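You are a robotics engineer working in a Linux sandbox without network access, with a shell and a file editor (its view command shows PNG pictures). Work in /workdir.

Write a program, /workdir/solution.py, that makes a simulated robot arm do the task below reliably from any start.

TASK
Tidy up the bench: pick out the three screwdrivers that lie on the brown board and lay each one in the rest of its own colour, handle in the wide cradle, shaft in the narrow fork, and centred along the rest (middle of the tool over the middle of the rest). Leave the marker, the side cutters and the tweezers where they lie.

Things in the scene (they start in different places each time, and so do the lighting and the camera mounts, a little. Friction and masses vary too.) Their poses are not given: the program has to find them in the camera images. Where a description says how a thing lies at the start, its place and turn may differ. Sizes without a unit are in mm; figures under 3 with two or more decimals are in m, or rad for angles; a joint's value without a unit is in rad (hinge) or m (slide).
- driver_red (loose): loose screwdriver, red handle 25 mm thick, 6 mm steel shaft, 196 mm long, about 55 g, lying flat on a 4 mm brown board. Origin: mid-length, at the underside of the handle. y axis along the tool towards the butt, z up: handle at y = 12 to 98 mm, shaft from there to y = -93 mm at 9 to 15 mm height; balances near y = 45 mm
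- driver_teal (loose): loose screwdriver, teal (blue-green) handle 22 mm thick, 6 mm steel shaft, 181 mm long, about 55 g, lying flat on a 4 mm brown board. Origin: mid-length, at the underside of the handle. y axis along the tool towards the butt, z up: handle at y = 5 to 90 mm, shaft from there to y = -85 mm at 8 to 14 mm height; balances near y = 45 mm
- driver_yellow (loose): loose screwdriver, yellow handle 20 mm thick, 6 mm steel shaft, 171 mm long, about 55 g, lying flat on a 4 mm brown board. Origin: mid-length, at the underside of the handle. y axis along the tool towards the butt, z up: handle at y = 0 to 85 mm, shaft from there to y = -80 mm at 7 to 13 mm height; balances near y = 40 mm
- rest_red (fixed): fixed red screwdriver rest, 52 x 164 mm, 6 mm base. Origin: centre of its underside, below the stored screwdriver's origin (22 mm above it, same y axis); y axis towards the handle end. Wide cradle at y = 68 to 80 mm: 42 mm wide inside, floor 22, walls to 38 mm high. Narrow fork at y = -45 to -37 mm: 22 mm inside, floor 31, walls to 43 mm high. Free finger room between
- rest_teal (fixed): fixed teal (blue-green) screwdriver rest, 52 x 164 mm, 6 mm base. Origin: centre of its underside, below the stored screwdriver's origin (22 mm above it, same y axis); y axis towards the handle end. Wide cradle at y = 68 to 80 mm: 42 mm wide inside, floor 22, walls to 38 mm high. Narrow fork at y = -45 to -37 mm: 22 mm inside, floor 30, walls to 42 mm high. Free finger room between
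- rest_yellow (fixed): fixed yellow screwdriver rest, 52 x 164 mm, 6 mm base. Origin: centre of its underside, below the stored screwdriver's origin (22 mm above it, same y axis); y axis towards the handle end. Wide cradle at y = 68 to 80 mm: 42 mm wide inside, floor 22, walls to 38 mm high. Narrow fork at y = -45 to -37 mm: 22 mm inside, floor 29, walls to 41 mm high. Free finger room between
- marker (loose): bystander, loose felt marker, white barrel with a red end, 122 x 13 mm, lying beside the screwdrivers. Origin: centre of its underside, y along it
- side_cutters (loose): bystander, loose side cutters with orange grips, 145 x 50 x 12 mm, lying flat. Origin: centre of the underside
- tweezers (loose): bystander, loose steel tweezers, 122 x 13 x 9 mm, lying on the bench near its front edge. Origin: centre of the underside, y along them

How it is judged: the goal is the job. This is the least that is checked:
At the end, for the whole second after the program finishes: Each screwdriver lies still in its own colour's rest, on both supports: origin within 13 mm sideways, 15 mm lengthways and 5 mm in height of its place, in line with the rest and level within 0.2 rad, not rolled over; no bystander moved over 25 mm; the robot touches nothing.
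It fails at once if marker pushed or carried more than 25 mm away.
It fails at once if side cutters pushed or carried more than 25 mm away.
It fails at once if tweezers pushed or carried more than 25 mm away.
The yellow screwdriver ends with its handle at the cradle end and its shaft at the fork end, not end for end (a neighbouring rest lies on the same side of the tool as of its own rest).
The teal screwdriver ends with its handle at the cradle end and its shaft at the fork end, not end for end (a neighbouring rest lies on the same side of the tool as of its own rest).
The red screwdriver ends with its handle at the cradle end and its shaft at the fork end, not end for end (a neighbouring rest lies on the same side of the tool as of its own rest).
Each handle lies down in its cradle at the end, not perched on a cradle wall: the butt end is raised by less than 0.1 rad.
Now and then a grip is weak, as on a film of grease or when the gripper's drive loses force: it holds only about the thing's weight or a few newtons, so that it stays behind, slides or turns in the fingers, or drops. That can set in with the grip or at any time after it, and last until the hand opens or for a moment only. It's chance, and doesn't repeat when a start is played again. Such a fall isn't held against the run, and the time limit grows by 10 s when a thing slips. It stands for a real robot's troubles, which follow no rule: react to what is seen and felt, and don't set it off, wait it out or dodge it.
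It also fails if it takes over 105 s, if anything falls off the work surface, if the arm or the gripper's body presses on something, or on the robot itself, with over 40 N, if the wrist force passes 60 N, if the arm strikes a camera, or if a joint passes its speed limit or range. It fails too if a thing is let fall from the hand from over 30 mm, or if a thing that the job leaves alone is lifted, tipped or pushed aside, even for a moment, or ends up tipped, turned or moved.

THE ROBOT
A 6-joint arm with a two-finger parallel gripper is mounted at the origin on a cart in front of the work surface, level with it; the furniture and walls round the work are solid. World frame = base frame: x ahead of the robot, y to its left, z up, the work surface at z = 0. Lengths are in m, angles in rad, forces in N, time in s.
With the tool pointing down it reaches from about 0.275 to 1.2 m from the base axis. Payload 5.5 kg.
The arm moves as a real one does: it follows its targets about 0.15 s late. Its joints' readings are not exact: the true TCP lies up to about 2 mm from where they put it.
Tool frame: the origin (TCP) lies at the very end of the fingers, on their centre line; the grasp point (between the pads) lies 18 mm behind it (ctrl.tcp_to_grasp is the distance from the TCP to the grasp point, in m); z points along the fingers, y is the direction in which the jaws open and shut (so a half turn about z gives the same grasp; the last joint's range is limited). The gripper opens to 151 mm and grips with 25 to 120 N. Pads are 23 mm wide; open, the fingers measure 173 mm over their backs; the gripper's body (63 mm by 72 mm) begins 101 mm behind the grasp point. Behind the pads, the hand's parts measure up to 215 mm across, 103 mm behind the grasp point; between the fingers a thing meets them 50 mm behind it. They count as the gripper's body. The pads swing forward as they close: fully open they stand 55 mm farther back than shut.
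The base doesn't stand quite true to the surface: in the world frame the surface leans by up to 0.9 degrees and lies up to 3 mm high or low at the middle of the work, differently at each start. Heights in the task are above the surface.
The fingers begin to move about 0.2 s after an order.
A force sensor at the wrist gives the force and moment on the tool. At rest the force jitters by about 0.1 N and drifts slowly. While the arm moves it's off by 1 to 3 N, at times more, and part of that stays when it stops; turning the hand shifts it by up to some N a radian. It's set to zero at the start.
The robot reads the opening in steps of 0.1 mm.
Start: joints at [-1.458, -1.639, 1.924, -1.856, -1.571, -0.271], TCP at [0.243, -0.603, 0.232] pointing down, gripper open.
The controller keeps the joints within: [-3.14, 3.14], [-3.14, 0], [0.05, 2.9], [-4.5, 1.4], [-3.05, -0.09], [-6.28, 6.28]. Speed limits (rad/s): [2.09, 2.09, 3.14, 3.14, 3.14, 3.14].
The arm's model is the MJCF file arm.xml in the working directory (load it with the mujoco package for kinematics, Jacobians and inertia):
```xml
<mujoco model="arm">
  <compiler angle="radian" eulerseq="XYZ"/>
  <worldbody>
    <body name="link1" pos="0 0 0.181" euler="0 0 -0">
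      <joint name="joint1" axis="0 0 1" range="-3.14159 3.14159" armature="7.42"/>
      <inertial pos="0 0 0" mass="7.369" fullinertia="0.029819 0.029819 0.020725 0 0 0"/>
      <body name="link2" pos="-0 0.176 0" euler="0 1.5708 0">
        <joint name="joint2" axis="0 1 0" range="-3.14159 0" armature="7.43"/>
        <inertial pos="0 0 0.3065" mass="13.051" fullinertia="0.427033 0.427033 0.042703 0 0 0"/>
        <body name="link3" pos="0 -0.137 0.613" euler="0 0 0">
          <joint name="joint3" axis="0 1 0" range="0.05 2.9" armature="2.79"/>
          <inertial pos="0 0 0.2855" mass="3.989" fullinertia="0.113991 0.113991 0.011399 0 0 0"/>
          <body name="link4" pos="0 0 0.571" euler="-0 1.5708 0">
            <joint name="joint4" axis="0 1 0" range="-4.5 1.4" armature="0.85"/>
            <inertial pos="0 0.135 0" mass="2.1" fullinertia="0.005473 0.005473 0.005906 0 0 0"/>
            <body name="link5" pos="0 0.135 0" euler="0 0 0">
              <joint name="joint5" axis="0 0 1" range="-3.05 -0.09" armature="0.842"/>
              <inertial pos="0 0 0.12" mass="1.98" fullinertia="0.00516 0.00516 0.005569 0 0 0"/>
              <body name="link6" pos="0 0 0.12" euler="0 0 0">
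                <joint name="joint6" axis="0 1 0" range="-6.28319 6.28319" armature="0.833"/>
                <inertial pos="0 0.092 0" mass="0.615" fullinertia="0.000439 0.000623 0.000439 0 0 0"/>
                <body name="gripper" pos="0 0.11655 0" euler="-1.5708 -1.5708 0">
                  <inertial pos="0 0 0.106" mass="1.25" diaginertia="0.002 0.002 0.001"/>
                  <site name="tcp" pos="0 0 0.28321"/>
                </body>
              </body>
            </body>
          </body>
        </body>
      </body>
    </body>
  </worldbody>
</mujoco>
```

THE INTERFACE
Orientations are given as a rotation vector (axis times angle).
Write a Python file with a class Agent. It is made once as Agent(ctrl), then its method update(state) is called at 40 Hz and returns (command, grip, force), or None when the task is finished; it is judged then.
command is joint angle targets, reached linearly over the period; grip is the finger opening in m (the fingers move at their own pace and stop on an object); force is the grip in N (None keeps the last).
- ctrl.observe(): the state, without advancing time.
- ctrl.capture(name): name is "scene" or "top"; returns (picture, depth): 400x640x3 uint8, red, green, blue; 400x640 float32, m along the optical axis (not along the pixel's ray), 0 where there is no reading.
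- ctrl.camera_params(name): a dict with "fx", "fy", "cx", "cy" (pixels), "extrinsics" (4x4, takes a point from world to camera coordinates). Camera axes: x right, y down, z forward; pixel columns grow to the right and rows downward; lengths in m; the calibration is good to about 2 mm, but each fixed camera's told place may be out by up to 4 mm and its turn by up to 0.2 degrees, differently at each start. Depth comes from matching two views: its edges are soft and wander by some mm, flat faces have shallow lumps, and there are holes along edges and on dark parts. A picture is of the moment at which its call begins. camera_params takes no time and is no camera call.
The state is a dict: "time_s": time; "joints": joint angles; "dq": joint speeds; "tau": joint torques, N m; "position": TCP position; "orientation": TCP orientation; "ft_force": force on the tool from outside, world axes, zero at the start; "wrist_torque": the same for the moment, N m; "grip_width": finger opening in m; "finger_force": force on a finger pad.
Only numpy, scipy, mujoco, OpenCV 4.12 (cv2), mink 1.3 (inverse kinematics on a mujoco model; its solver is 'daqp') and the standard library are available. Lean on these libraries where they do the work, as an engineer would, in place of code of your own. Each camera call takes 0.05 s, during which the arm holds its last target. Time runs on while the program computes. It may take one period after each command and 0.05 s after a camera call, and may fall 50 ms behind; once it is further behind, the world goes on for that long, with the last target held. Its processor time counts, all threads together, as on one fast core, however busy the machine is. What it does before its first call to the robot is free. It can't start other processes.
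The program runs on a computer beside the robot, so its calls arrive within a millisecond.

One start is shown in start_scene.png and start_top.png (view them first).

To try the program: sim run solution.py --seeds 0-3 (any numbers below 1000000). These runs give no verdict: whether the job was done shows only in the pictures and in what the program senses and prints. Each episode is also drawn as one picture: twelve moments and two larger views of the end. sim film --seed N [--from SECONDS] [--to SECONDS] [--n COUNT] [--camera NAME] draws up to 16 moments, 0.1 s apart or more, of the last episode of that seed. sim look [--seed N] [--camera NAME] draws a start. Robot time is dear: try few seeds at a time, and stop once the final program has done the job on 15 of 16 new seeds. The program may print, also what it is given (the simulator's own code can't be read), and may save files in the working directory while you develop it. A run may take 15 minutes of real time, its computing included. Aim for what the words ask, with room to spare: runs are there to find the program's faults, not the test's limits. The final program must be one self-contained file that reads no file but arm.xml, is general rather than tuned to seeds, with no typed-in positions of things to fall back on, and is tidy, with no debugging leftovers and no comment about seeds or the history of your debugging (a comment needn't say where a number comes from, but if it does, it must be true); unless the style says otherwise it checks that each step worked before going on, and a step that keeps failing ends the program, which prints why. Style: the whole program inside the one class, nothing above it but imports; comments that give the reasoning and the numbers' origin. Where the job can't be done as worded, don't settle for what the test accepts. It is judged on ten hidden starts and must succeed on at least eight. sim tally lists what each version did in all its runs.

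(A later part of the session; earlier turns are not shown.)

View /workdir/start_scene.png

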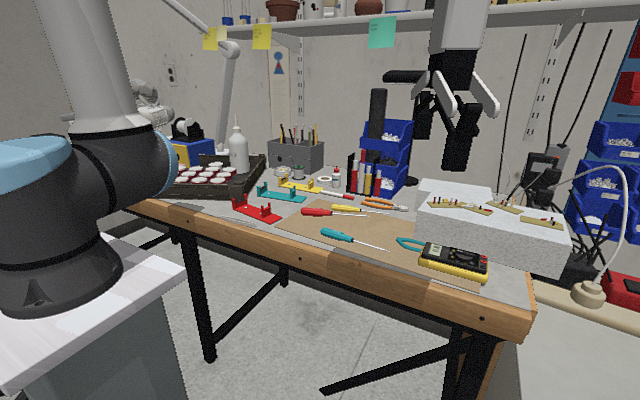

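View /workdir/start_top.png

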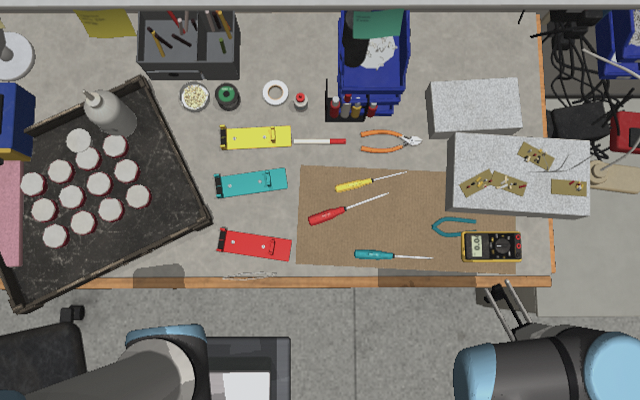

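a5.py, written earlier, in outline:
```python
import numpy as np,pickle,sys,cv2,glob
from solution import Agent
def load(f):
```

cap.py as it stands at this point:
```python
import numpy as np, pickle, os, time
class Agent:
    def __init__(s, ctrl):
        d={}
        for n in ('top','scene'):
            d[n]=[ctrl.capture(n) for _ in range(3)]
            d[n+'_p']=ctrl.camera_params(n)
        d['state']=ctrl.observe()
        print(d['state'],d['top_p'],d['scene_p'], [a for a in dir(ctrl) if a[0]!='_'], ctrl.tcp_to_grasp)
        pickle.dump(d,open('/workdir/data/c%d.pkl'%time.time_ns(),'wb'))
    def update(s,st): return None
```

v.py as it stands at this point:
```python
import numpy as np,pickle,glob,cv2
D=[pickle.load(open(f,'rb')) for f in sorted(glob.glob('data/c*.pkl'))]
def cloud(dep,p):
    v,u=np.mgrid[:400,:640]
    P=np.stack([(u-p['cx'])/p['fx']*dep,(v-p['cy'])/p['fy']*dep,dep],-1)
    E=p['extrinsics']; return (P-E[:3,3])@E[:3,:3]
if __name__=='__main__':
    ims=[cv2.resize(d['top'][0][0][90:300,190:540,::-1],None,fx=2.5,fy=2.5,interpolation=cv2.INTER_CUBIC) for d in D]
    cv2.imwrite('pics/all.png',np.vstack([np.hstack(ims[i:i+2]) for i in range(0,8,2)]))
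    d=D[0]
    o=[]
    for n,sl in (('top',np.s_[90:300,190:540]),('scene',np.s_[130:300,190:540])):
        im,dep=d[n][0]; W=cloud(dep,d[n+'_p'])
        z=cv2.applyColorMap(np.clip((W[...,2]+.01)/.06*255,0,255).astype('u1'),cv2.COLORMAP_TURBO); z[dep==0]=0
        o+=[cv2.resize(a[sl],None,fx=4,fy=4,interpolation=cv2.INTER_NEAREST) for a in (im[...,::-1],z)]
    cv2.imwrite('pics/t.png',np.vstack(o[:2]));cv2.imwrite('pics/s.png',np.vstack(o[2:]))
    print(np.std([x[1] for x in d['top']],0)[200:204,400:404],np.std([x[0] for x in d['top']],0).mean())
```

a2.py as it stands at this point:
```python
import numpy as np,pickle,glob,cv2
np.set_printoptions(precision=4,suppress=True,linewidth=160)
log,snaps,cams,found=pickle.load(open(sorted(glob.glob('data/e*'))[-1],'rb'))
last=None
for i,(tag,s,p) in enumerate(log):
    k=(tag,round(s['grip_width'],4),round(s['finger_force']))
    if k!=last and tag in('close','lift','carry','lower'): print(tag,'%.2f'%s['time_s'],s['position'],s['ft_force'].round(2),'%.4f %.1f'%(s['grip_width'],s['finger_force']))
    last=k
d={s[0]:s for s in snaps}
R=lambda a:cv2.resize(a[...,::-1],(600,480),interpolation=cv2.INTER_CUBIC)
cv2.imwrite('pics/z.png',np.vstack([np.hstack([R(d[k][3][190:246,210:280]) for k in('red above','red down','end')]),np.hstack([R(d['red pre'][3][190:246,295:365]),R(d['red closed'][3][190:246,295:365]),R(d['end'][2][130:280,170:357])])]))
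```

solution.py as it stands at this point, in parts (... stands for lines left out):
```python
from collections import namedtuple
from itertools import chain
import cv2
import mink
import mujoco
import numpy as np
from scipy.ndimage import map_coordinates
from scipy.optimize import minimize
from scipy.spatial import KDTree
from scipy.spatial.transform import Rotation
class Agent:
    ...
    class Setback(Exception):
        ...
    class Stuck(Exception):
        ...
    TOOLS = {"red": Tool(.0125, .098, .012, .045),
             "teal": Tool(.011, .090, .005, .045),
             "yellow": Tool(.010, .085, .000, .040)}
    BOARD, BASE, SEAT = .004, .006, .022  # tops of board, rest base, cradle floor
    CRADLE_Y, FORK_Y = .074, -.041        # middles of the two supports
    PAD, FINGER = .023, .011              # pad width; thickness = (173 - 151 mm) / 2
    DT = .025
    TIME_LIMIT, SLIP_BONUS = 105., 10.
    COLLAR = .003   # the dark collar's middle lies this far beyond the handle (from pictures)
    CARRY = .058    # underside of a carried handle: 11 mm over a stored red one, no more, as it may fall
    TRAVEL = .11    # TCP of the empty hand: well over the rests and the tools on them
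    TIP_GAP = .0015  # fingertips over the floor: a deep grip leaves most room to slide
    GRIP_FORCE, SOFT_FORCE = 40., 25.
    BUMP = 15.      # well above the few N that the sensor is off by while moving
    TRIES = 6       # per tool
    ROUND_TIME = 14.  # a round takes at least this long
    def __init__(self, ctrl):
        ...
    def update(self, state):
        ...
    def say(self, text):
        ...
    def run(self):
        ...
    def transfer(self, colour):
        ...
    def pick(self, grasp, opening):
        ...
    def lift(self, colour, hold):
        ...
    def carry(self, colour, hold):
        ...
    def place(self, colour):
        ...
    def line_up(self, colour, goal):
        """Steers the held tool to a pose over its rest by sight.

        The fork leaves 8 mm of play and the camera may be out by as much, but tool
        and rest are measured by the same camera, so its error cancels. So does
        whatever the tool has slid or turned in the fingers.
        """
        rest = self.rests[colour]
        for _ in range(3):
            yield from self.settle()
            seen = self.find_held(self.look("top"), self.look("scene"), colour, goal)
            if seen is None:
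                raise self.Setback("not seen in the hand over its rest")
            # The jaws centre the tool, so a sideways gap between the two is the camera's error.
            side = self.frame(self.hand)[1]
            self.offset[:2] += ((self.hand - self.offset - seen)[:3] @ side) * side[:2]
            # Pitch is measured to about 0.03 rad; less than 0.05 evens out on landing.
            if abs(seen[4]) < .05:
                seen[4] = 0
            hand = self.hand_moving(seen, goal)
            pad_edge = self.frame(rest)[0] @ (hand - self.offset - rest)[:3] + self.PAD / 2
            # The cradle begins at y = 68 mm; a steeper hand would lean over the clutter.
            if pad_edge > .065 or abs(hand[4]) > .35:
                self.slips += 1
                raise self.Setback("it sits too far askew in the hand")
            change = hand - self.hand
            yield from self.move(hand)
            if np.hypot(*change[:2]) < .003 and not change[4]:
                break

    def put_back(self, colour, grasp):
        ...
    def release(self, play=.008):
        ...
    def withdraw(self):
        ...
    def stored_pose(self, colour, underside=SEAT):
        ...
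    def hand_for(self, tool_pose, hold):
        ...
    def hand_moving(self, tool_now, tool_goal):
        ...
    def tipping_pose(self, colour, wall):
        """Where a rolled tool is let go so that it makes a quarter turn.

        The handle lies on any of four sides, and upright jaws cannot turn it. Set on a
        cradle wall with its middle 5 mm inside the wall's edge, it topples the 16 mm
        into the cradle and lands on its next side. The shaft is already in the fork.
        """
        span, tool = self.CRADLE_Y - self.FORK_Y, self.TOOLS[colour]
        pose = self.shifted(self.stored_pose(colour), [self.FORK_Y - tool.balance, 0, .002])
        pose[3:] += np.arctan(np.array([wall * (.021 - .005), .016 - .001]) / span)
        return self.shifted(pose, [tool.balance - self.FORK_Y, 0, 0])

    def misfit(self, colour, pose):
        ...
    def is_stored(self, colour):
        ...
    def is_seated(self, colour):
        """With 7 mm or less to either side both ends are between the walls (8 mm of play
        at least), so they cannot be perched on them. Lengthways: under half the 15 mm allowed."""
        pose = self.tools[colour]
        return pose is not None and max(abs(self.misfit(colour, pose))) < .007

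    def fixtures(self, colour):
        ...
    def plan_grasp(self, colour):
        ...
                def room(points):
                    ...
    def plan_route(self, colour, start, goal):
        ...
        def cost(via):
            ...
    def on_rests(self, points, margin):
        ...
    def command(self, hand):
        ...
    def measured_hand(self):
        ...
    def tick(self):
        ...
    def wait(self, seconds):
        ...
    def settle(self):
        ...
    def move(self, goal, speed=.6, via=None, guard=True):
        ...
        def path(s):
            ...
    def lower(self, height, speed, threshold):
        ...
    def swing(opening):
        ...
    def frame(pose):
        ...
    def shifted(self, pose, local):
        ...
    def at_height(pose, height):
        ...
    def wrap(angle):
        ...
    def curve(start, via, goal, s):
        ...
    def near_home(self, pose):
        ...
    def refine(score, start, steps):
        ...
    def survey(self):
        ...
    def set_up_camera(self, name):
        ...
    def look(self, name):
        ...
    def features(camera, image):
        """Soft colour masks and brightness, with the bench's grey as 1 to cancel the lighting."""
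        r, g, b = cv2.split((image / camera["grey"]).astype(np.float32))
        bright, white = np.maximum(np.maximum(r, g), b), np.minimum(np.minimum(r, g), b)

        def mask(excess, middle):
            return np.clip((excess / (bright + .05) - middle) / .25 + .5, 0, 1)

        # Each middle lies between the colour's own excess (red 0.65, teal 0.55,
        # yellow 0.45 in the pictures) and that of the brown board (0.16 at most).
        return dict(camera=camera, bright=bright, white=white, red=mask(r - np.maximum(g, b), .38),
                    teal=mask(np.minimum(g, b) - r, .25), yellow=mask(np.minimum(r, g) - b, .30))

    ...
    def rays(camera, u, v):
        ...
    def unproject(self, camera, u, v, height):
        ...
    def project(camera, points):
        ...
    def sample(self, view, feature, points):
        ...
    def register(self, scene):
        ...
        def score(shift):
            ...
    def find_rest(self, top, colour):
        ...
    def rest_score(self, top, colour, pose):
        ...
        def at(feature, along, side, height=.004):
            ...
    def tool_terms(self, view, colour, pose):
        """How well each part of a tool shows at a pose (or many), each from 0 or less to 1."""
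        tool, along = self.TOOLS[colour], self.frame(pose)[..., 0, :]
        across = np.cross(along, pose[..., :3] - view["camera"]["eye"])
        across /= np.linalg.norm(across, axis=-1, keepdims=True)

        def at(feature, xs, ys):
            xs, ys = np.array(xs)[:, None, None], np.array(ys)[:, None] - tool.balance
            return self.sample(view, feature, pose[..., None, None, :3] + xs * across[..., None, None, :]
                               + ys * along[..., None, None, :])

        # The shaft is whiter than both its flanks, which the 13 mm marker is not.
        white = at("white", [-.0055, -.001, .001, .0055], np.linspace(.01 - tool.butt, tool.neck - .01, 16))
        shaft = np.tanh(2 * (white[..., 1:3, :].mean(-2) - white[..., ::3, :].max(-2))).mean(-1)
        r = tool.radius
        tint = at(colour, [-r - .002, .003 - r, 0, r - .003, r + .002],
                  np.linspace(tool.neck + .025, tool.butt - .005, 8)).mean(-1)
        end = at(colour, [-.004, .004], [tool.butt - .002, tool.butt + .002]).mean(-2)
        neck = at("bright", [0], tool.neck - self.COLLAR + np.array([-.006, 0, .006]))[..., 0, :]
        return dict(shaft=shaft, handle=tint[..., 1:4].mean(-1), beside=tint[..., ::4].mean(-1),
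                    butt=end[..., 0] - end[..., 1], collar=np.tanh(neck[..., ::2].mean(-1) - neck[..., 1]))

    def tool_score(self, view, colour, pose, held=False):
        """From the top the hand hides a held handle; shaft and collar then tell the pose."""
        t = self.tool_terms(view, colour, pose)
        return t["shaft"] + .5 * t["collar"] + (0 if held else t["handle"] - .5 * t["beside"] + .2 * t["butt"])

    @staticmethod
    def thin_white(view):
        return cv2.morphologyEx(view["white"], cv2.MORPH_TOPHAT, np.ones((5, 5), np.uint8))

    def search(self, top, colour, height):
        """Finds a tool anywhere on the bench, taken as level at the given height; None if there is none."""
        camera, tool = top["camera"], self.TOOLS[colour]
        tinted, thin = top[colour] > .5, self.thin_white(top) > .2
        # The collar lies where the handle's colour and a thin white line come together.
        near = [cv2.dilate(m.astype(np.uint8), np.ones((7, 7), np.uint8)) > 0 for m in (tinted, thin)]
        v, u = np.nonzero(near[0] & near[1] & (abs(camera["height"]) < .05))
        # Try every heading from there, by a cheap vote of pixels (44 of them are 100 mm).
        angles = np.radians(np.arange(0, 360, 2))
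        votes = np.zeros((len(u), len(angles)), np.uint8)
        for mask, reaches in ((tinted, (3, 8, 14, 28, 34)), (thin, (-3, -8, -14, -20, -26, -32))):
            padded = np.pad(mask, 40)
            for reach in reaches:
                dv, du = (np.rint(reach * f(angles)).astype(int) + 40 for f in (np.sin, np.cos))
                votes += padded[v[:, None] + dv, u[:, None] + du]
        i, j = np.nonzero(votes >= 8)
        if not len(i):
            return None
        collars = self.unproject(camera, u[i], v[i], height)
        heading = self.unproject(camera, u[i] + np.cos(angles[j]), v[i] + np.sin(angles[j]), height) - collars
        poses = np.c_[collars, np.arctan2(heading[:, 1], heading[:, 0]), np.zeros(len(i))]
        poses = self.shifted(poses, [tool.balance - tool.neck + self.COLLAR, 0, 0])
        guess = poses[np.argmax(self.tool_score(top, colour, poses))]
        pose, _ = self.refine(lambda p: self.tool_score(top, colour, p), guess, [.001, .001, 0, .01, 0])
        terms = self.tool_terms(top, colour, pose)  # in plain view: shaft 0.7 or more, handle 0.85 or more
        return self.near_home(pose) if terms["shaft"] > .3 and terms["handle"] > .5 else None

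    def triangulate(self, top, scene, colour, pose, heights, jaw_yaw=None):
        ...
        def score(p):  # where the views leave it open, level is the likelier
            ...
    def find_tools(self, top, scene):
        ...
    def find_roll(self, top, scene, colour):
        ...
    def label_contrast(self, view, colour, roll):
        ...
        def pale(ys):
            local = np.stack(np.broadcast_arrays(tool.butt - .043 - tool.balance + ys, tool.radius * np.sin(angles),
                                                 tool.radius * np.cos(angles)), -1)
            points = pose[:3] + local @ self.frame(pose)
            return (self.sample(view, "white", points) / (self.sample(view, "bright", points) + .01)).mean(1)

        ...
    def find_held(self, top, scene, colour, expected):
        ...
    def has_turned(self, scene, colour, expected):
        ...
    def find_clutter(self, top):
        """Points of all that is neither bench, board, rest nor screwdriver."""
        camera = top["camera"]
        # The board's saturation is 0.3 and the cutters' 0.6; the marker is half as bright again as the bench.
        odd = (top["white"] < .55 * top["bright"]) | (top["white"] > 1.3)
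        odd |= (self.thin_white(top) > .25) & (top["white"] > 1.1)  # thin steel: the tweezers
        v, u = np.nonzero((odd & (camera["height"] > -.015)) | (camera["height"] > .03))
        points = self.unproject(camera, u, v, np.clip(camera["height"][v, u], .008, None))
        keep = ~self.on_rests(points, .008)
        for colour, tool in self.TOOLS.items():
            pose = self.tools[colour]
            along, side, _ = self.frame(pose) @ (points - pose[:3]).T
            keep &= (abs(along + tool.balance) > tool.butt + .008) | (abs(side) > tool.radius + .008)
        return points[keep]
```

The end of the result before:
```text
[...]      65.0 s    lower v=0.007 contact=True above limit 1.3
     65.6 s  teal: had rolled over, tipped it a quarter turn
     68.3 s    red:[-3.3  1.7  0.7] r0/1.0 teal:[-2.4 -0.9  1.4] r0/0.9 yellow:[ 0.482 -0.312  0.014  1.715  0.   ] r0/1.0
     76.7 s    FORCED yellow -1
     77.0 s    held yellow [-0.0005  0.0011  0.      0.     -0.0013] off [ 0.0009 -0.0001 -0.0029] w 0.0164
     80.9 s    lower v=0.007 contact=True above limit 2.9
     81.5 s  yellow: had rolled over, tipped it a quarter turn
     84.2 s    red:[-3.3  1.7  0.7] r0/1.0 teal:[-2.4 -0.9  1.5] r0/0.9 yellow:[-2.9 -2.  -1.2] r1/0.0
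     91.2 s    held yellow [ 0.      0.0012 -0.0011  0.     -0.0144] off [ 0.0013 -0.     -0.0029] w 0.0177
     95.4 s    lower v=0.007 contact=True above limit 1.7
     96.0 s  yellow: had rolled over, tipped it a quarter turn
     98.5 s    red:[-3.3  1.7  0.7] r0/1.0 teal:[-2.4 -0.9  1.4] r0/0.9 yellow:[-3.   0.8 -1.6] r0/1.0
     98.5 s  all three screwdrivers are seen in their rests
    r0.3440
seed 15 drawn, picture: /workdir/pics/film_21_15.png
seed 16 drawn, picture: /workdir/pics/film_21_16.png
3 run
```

```bash
cd /workdir; cat > a7.py <<'E'
from a5 import *
a,looks=load('data/r0.3327.pkl'); t,ti,si=looks[0]
top=a.features(a.cameras['top'],ti); print(a.cameras['top']['grey'])
sl=np.s_[110:290,200:480]
g=lambda x:np.repeat((np.clip(x,0,1)*255).astype('u1')[...,None],3,2)
ims=[ti[...,::-1],g(top['yellow']),g(a.thin_white(top)*2),g(a.cameras['top']['height']*20)]
ims=[cv2.resize(i[sl],None,fx=3,fy=3,interpolation=0) for i in ims]
cv2.imwrite('pics/z.png',np.vstack([np.hstack(ims[:2]),np.hstack(ims[2:])]))
E
python a7.py
```

View /workdir/pics/z.png

```text
[157. 149. 137.]
```

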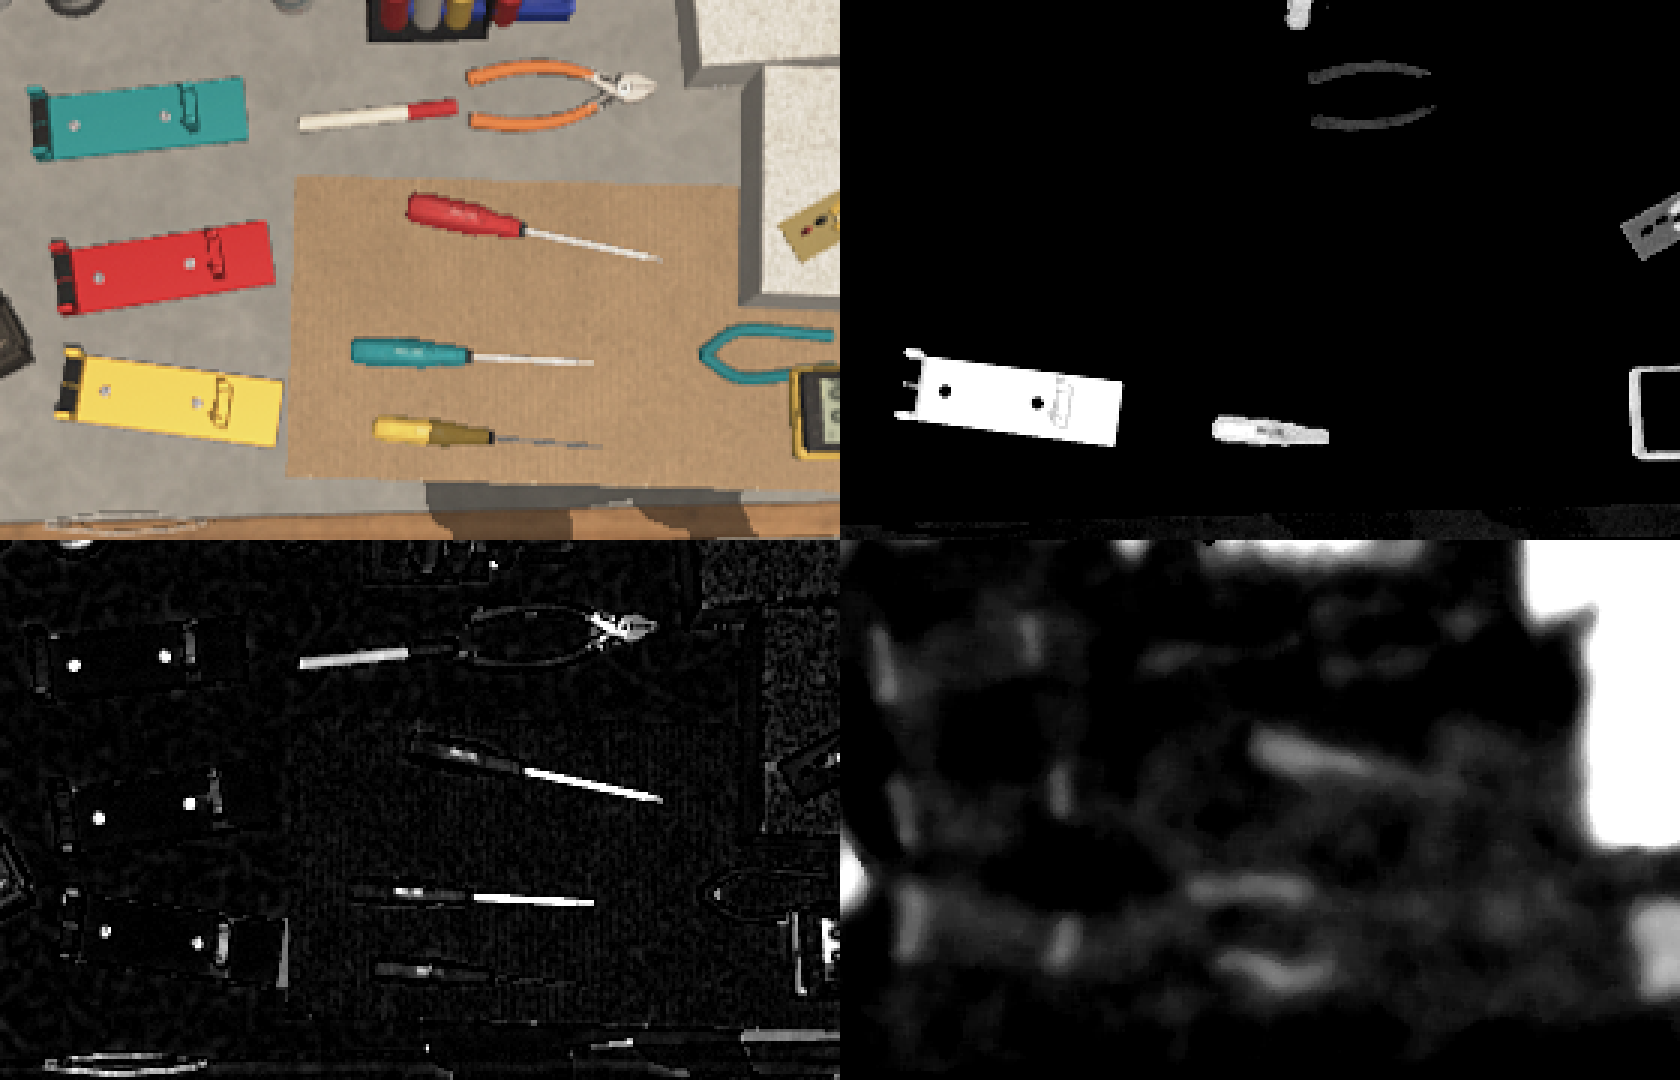

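```bash
cd /workdir; python - <<'E'
s=open('solution.py').read()
def rep(a,b):
    global s
    assert s.count(a)==1,a
    s=s.replace(a,b)
rep('''        return dict(camera=camera, bright=bright, white=white, red=mask(r - np.maximum(g, b), .38),
                    teal=mask(np.minimum(g, b) - r, .25), yellow=mask(np.minimum(r, g) - b, .30))''',
'''        return dict(camera=camera, bright=bright, white=white, pale=white / (bright + .02),
                    red=mask(r - np.maximum(g, b), .38), teal=mask(np.minimum(g, b) - r, .25),
                    yellow=mask(np.minimum(r, g) - b, .30))''')
rep('''        # The shaft is whiter than both its flanks, which the 13 mm marker is not.
        white = at("white", [-.0055, -.001, .001, .0055], np.linspace(.01 - tool.butt, tool.neck - .01, 16))
        shaft = np.tanh(2 * (white[..., 1:3, :].mean(-2) - white[..., ::3, :].max(-2))).mean(-1)
''','''        def ridge(feature):  # excess over both flanks: the 6 mm shaft has one, the 13 mm marker has not
            rows = at(feature, [-.0055, -.001, .001, .0055], np.linspace(.01 - tool.butt, tool.neck - .01, 16))
            return rows[..., 1:3, :].mean(-2) - rows[..., ::3, :].max(-2)

        # In the light the shaft is whiter than its ground; in the arm's shadow, only less coloured.
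        shaft = np.tanh(np.maximum(2 * ridge("white"), 3 * ridge("pale"))).mean(-1)
''')
rep('''    def thin_white(view):
        return cv2.morphologyEx(view["white"], cv2.MORPH_TOPHAT, np.ones((5, 5), np.uint8))''','''    def thin(view, feature):
        """What stands out from its ground and is under 5 pixels wide."""
        return cv2.morphologyEx(view[feature], cv2.MORPH_TOPHAT, np.ones((5, 5), np.uint8))''')
rep('''        tinted, thin = top[colour] > .5, self.thin_white(top) > .2
        # The collar lies where the handle's colour and a thin white line come together.''','''        tinted, thin = top[colour] > .5, (self.thin(top, "white") > .2) | (self.thin(top, "pale") > .12)
        # The collar lies where the handle's colour and a thin steel line come together.''')
rep('self.thin_white(top) > .25','self.thin(top, "white") > .25')
rep('(top["white"] < .55 * top["bright"])','(top["pale"] < .55)')
rep('''            points = pose[:3] + local @ self.frame(pose)
            return (self.sample(view, "white", points) / (self.sample(view, "bright", points) + .01)).mean(1)
''','''            return self.sample(view, "pale", pose[:3] + local @ self.frame(pose)).mean(1)
''')
rep('''cradle wall with its middle 5 mm inside the wall's edge, it topples the 16 mm
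        into the cradle and lands on its next side. The shaft is already in the fork.''','''cradle wall with its middle 6 mm inside the wall's edge (21 mm out), it topples the
        16 mm into the cradle and lands on its next side. The shaft is already in the
        fork, 2 mm above its floor and 2 mm towards the wall, as it will roll the other way.''')
rep("tool.balance, 0, .002])","tool.balance, wall * .002, .002])")
rep("[wall * (.021 - .005), .016 - .001]","[wall * (.021 - .006 - .002), .016 - .001]")
rep('''        """With 7 mm or less to either side both ends are between the walls (8 mm of play
        at least), so they cannot be perched on them. Lengthways: under half the 15 mm allowed."""
        pose = self.tools[colour]
        return pose is not None and max(abs(self.misfit(colour, pose))) < .007''','''        """Lengthways: under half the 15 mm allowed. Sideways: clear of the tops of the walls,
        which the handle reaches at 8.5 mm and the shaft's middle at 11 mm."""
        pose = self.tools[colour]
        return pose is not None and all(abs(self.misfit(colour, pose)) < [.007, .007, .009])''')
open('solution.py','w').write(s)
E
sed -i 's/for _ in range(3)/for _ in range(1)/; /print(d/d' cap.py; sim run cap.py --seeds 100-123 | tail -1
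cat > t3.py <<'E'
from v import *
from solution import Agent
import a5
class C:
    def __init__(s,d): s.d=d
    def capture(s,n): return s.d[n][0]
    def observe(s): return s.d['state']
    def camera_params(s,n): return s.d[n+'_p']
a,looks=a5.load('data/r0.3327.pkl'); top=a.features(a.cameras['top'],looks[0][1]); p=a.search(top,'yellow',.014); a.tools['yellow']=p; print(p,a.tool_terms(top,'yellow',p),a.label_contrast(top,'yellow',0))
out=[]
for d in D:
    a=Agent(C(d))
    try: a.survey()
    except a.Stuck as e: print('STUCK',e); continue
    T=dict(a.tools); top,sc=a.look('top'),a.look('scene'); a.find_tools(top,sc)
    f=lambda g:np.array([g(c) for c in T])
    print('sh',f(lambda c:a.tool_terms(top,c,T[c])['shaft']),'co',f(lambda c:a.tool_terms(top,c,T[c])['collar']),'sc',f(lambda c:a.tool_score(sc,c,T[c])),'lab',f(a.labels.get),'rest',f(lambda c:a.rest_score(top,c,a.rests[c])),'d',f(lambda c:abs(a.tools[c]-T[c]).max()*1e3),'op',f(lambda c:a.plan_grasp(c)[1]*1e3),f(lambda c:a.has_turned(sc,c,T[c])).any(), 'yaw',f(lambda c:T[c][3]))
    out.append(d['top'][0][0][110:290,180:480,::-1])
cv2.imwrite('pics/z.png',np.vstack([np.hstack(out[i:i+6]) for i in range(8,32,6)]))
E
python t3.py
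```

View /workdir/pics/z.png

```text
24 run
[ 0.42 -0.32  0.01  1.46  0.  ] {'shaft': np.float32(0.44944996), 'handle': np.float32(0.82085377), 'beside': np.float32(0.014489249), 'butt': np.float32(0.7738397), 'collar': np.float32(0.598965)} 0.086155474
sh [0.81 0.82 0.76] co [0.71 0.7  0.79] sc [2.   2.03 1.51] lab [0.17 0.19 0.1 ] rest [0.93 0.93 0.87] d [0. 0. 0.] op [49. 46. 44.] False yaw [1.69 1.94 1.92]
sh [0.81 0.82 0.77] co [0.8  0.76 0.84] sc [1.98 1.71 1.89] lab [0.16 0.19 0.12] rest [0.93 0.94 0.9 ] d [0. 0. 0.] op [49. 46. 44.] False yaw [1.4  1.62 1.68]
sh [0.84 0.85 0.78] co [0.78 0.73 0.82] sc [1.93 1.72 1.88] lab [0.18 0.19 0.09] rest [0.93 0.94 0.93] d [0. 0. 0.] op [49. 46. 44.] False yaw [1.54 1.72 1.78]
sh [0.83 0.83 0.76] co [0.78 0.77 0.82] sc [1.83 1.58 1.7 ] lab [0.17 0.17 0.1 ] rest [0.95 0.96 0.88] d [0. 0. 0.] op [49. 46. 44.] False yaw [1.49 1.46 1.64]
sh [0.75 0.73 0.67] co [0.74 0.77 0.76] sc [1.95 1.49 1.8 ] lab [0.19 0.2  0.11] rest [0.95 0.96 0.9 ] d [0. 0. 0.] op [49. 46. 44.] False yaw [1.6  1.74 1.26]
sh [0.76 0.72 0.69] co [0.68 0.72 0.77] sc [1.84 1.59 1.73] lab [0.2  0.19 0.12] rest [0.91 0.95 0.94] d [0. 0. 0.] op [49. 46. 44.] False yaw [1.5  1.54 1.27]
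sh [0.72 0.77 0.72] co [0.76 0.68 0.73] sc [1.63 1.76 1.83] lab [0.16 0.14 0.1 ] rest [0.91 0.93 0.92] d [0. 0. 0.] op [49. 46. 44.] False yaw [1.83 1.32 1.4 ]
sh [0.82 0.8  0.73] co [0.78 0.73 0.8 ] sc [1.72 1.78 1.69] lab [0.17 0.19 0.1 ] rest [0.96 0.98 0.96] d [0. 0. 0.] op [49. 46. 44.] False yaw [1.74 1.34 1.37]
sh [0.85 0.83 0.7 ] co [0.62 0.71 0.74] sc [1.91 1.78 1.81] lab [0.14 0.12 0.09] rest [0.91 0.92 0.81] d [0. 0. 0.] op [49. 46. 44.] False yaw [1.51 1.39 1.52]
sh [0.78 0.74 0.74] co [0.75 0.66 0.7 ] sc [1.78 1.56 1.87] lab [0.14 0.12 0.09] rest [0.9  0.91 0.86] d [0. 0. 0.] op [49. 46. 44.] False yaw [1.87 1.7  1.64]
sh [0.82 0.81 0.76] co [0.76 0.73 0.76] sc [1.87 1.84 1.8 ] lab [0.17 0.19 0.1 ] rest [1.02 0.94 0.9 ] d [0. 0. 0.] op [49. 46. 44.] False yaw [1.38 1.35 1.9 ]
sh [0.82 0.77 0.75] co [0.76 0.73 0.77] sc [1.88 1.98 1.68] lab [0.18 0.19 0.11] rest [0.96 0.94 0.96] d [0. 0. 0.] op [49. 46. 44.] False yaw [1.69 1.57 1.64]
sh [0.82 0.81 0.76] co [0.69 0.76 0.8 ] sc [1.72 1.94 1.86] lab [0.16 0.2  0.1 ] rest [0.92 0.96 0.9 ] d [0. 0. 0.] op [43. 46. 44.] False yaw [1.76 1.26 1.25]
sh [0.87 0.73 0.85] co [0.75 0.74 0.84] sc [2.06 2.05 1.97] lab [0.16 0.19 0.11] rest [0.95 0.97 0.9 ] d [0. 0. 0.] op [49. 46. 44.] False yaw [1.44 1.06 1.68]
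sh [0.81 0.81 0.74] co [0.74 0.73 0.77] sc [1.72 1.83 1.59] lab [0.17 0.18 0.1 ] rest [0.93 0.94 0.93] d [0. 0. 0.] op [49. 46. 44.] False yaw [1.81 1.43 1.29]
sh [0.79 0.78 0.73] co [0.79 0.75 0.76] sc [1.51 2.05 1.89] lab [0.18 0.18 0.11] rest [0.97 0.98 0.96] d [0. 0. 0.] op [49. 46. 44.] False yaw [1.65 1.7  1.45]
sh [0.84 0.82 0.77] co [0.79 0.72 0.8 ] sc [1.89 1.79 1.83] lab [0.17 0.19 0.1 ] rest [0.95 0.95 0.91] d [0. 0. 0.] op [49. 46. 44.] False yaw [1.45 1.1  1.69]
sh [0.83 0.8  0.76] co [0.79 0.77 0.84] sc [2.07 2.   1.6 ] lab [0.18 0.19 0.1 ] rest [0.96 0.98 0.91] d [0. 0. 0.] op [49. 46. 44.] False yaw [1.38 1.11 1.68]
sh [0.81 0.81 0.72] co [0.77 0.76 0.83] sc [2.03 2.08 1.86] lab [0.18 0.18 0.1 ] rest [0.94 0.96 0.84] d [0. 0. 0.] op [49. 46. 44.] False yaw [1.62 1.82 1.45]
sh [0.85 0.88 0.82] co [0.74 0.75 0.76] sc [2.24 2.17 2.27] lab [0.17 0.2  0.1 ] rest [0.99 0.96 0.85] d [0. 0. 0.] op [49. 46. 44.] False yaw [1.31 1.72 1.65]
sh [0.82 0.8  0.75] co [0.78 0.67 0.78] sc [1.75 1.95 1.94] lab [0.16 0.15 0.1 ] rest [0.88 0.93 0.93] d [0. 0. 0.] op [49. 46. 44.] False yaw [1.79 1.86 1.43]
sh [0.85 0.83 0.78] co [0.79 0.78 0.83] sc [1.92 2.05 1.85] lab [0.17 0.18 0.11] rest [0.95 0.96 0.93] d [0. 0. 0.] op [49. 46. 44.] False yaw [1.48 1.47 1.75]
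sh [0.74 0.77 0.7 ] co [0.76 0.71 0.77] sc [1.65 1.96 1.87] lab [0.2  0.19 0.12] rest [0.94 0.94 0.93] d [0. 0. 0.] op [49. 46. 44.] False yaw [1.13 1.48 1.63]
sh [0.8  0.78 0.74] co [0.74 0.72 0.73] sc [1.85 1.88 1.62] lab [0.18 0.18 0.11] rest [0.89 0.95 0.84] d [0. 0. 0.] op [43. 40. 44.] False yaw [1.36 1.44 1.87]
sh [0.75 0.76 0.7 ] co [0.69 0.7  0.7 ] sc [1.99 2.07 1.89] lab [0.15 0.15 0.1 ] rest [0.92 0.94 0.87] d [0. 0. 0.] op [49. 46. 44.] False yaw [1.76 1.85 1.57]
sh [0.85 0.81 0.79] co [0.79 0.64 0.74] sc [2.13 2.25 1.96] lab [0.19 0.18 0.1 ] rest [0.92 0.92 0.86] d [0. 0. 0.] op [49. 40. 44.] False yaw [1.61 1.59 1.46]
sh [0.84 0.63 0.74] co [0.78 0.7  0.82] sc [2.   1.63 1.79] lab [0.16 0.19 0.12] rest [0.94 0.96 0.96] d [0. 0. 0.] op [49. 46. 44.] False yaw [1.9  2.03 1.48]
sh [0.84 0.84 0.78] co [0.69 0.77 0.81] sc [1.77 2.04 1.35] lab [0.17 0.2  0.1 ] rest [0.94 0.91 0.89] d [0. 0. 0.] op [49. 46. 44.] False yaw [1.18 1.35 1.63]
sh [0.8  0.79 0.6 ] co [0.7  0.7  0.76] sc [1.86 2.03 1.45] lab [0.18 0.19 0.11] rest [0.9  0.95 0.94] d [0. 0. 0.] op [49. 46. 44.] False yaw [1.45 1.43 1.83]
sh [0.82 0.81 0.74] co [0.72 0.65 0.8 ] sc [2.14 2.2  2.06] lab [0.14 0.12 0.1 ] rest [0.84 0.87 0.79] d [0. 0. 0.] op [49. 46. 44.] False yaw [1.44 1.51 1.42]
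sh [0.83 0.79 0.75] co [0.72 0.66 0.79] sc [2.02 1.6  1.77] lab [0.13 0.1  0.09] rest [0.89 0.88 0.87] d [0. 0. 0.] op [49. 46. 44.] False yaw [1.67 1.44 1.83]
sh [0.81 0.69 0.61] co [0.8  0.65 0.71] sc [1.85 1.87 1.71] lab [0.17 0.19 0.11] rest [0.97 0.96 0.87] d [0. 0. 0.] op [49. 46. 44.] False yaw [1.72 1.46 1.12]
```

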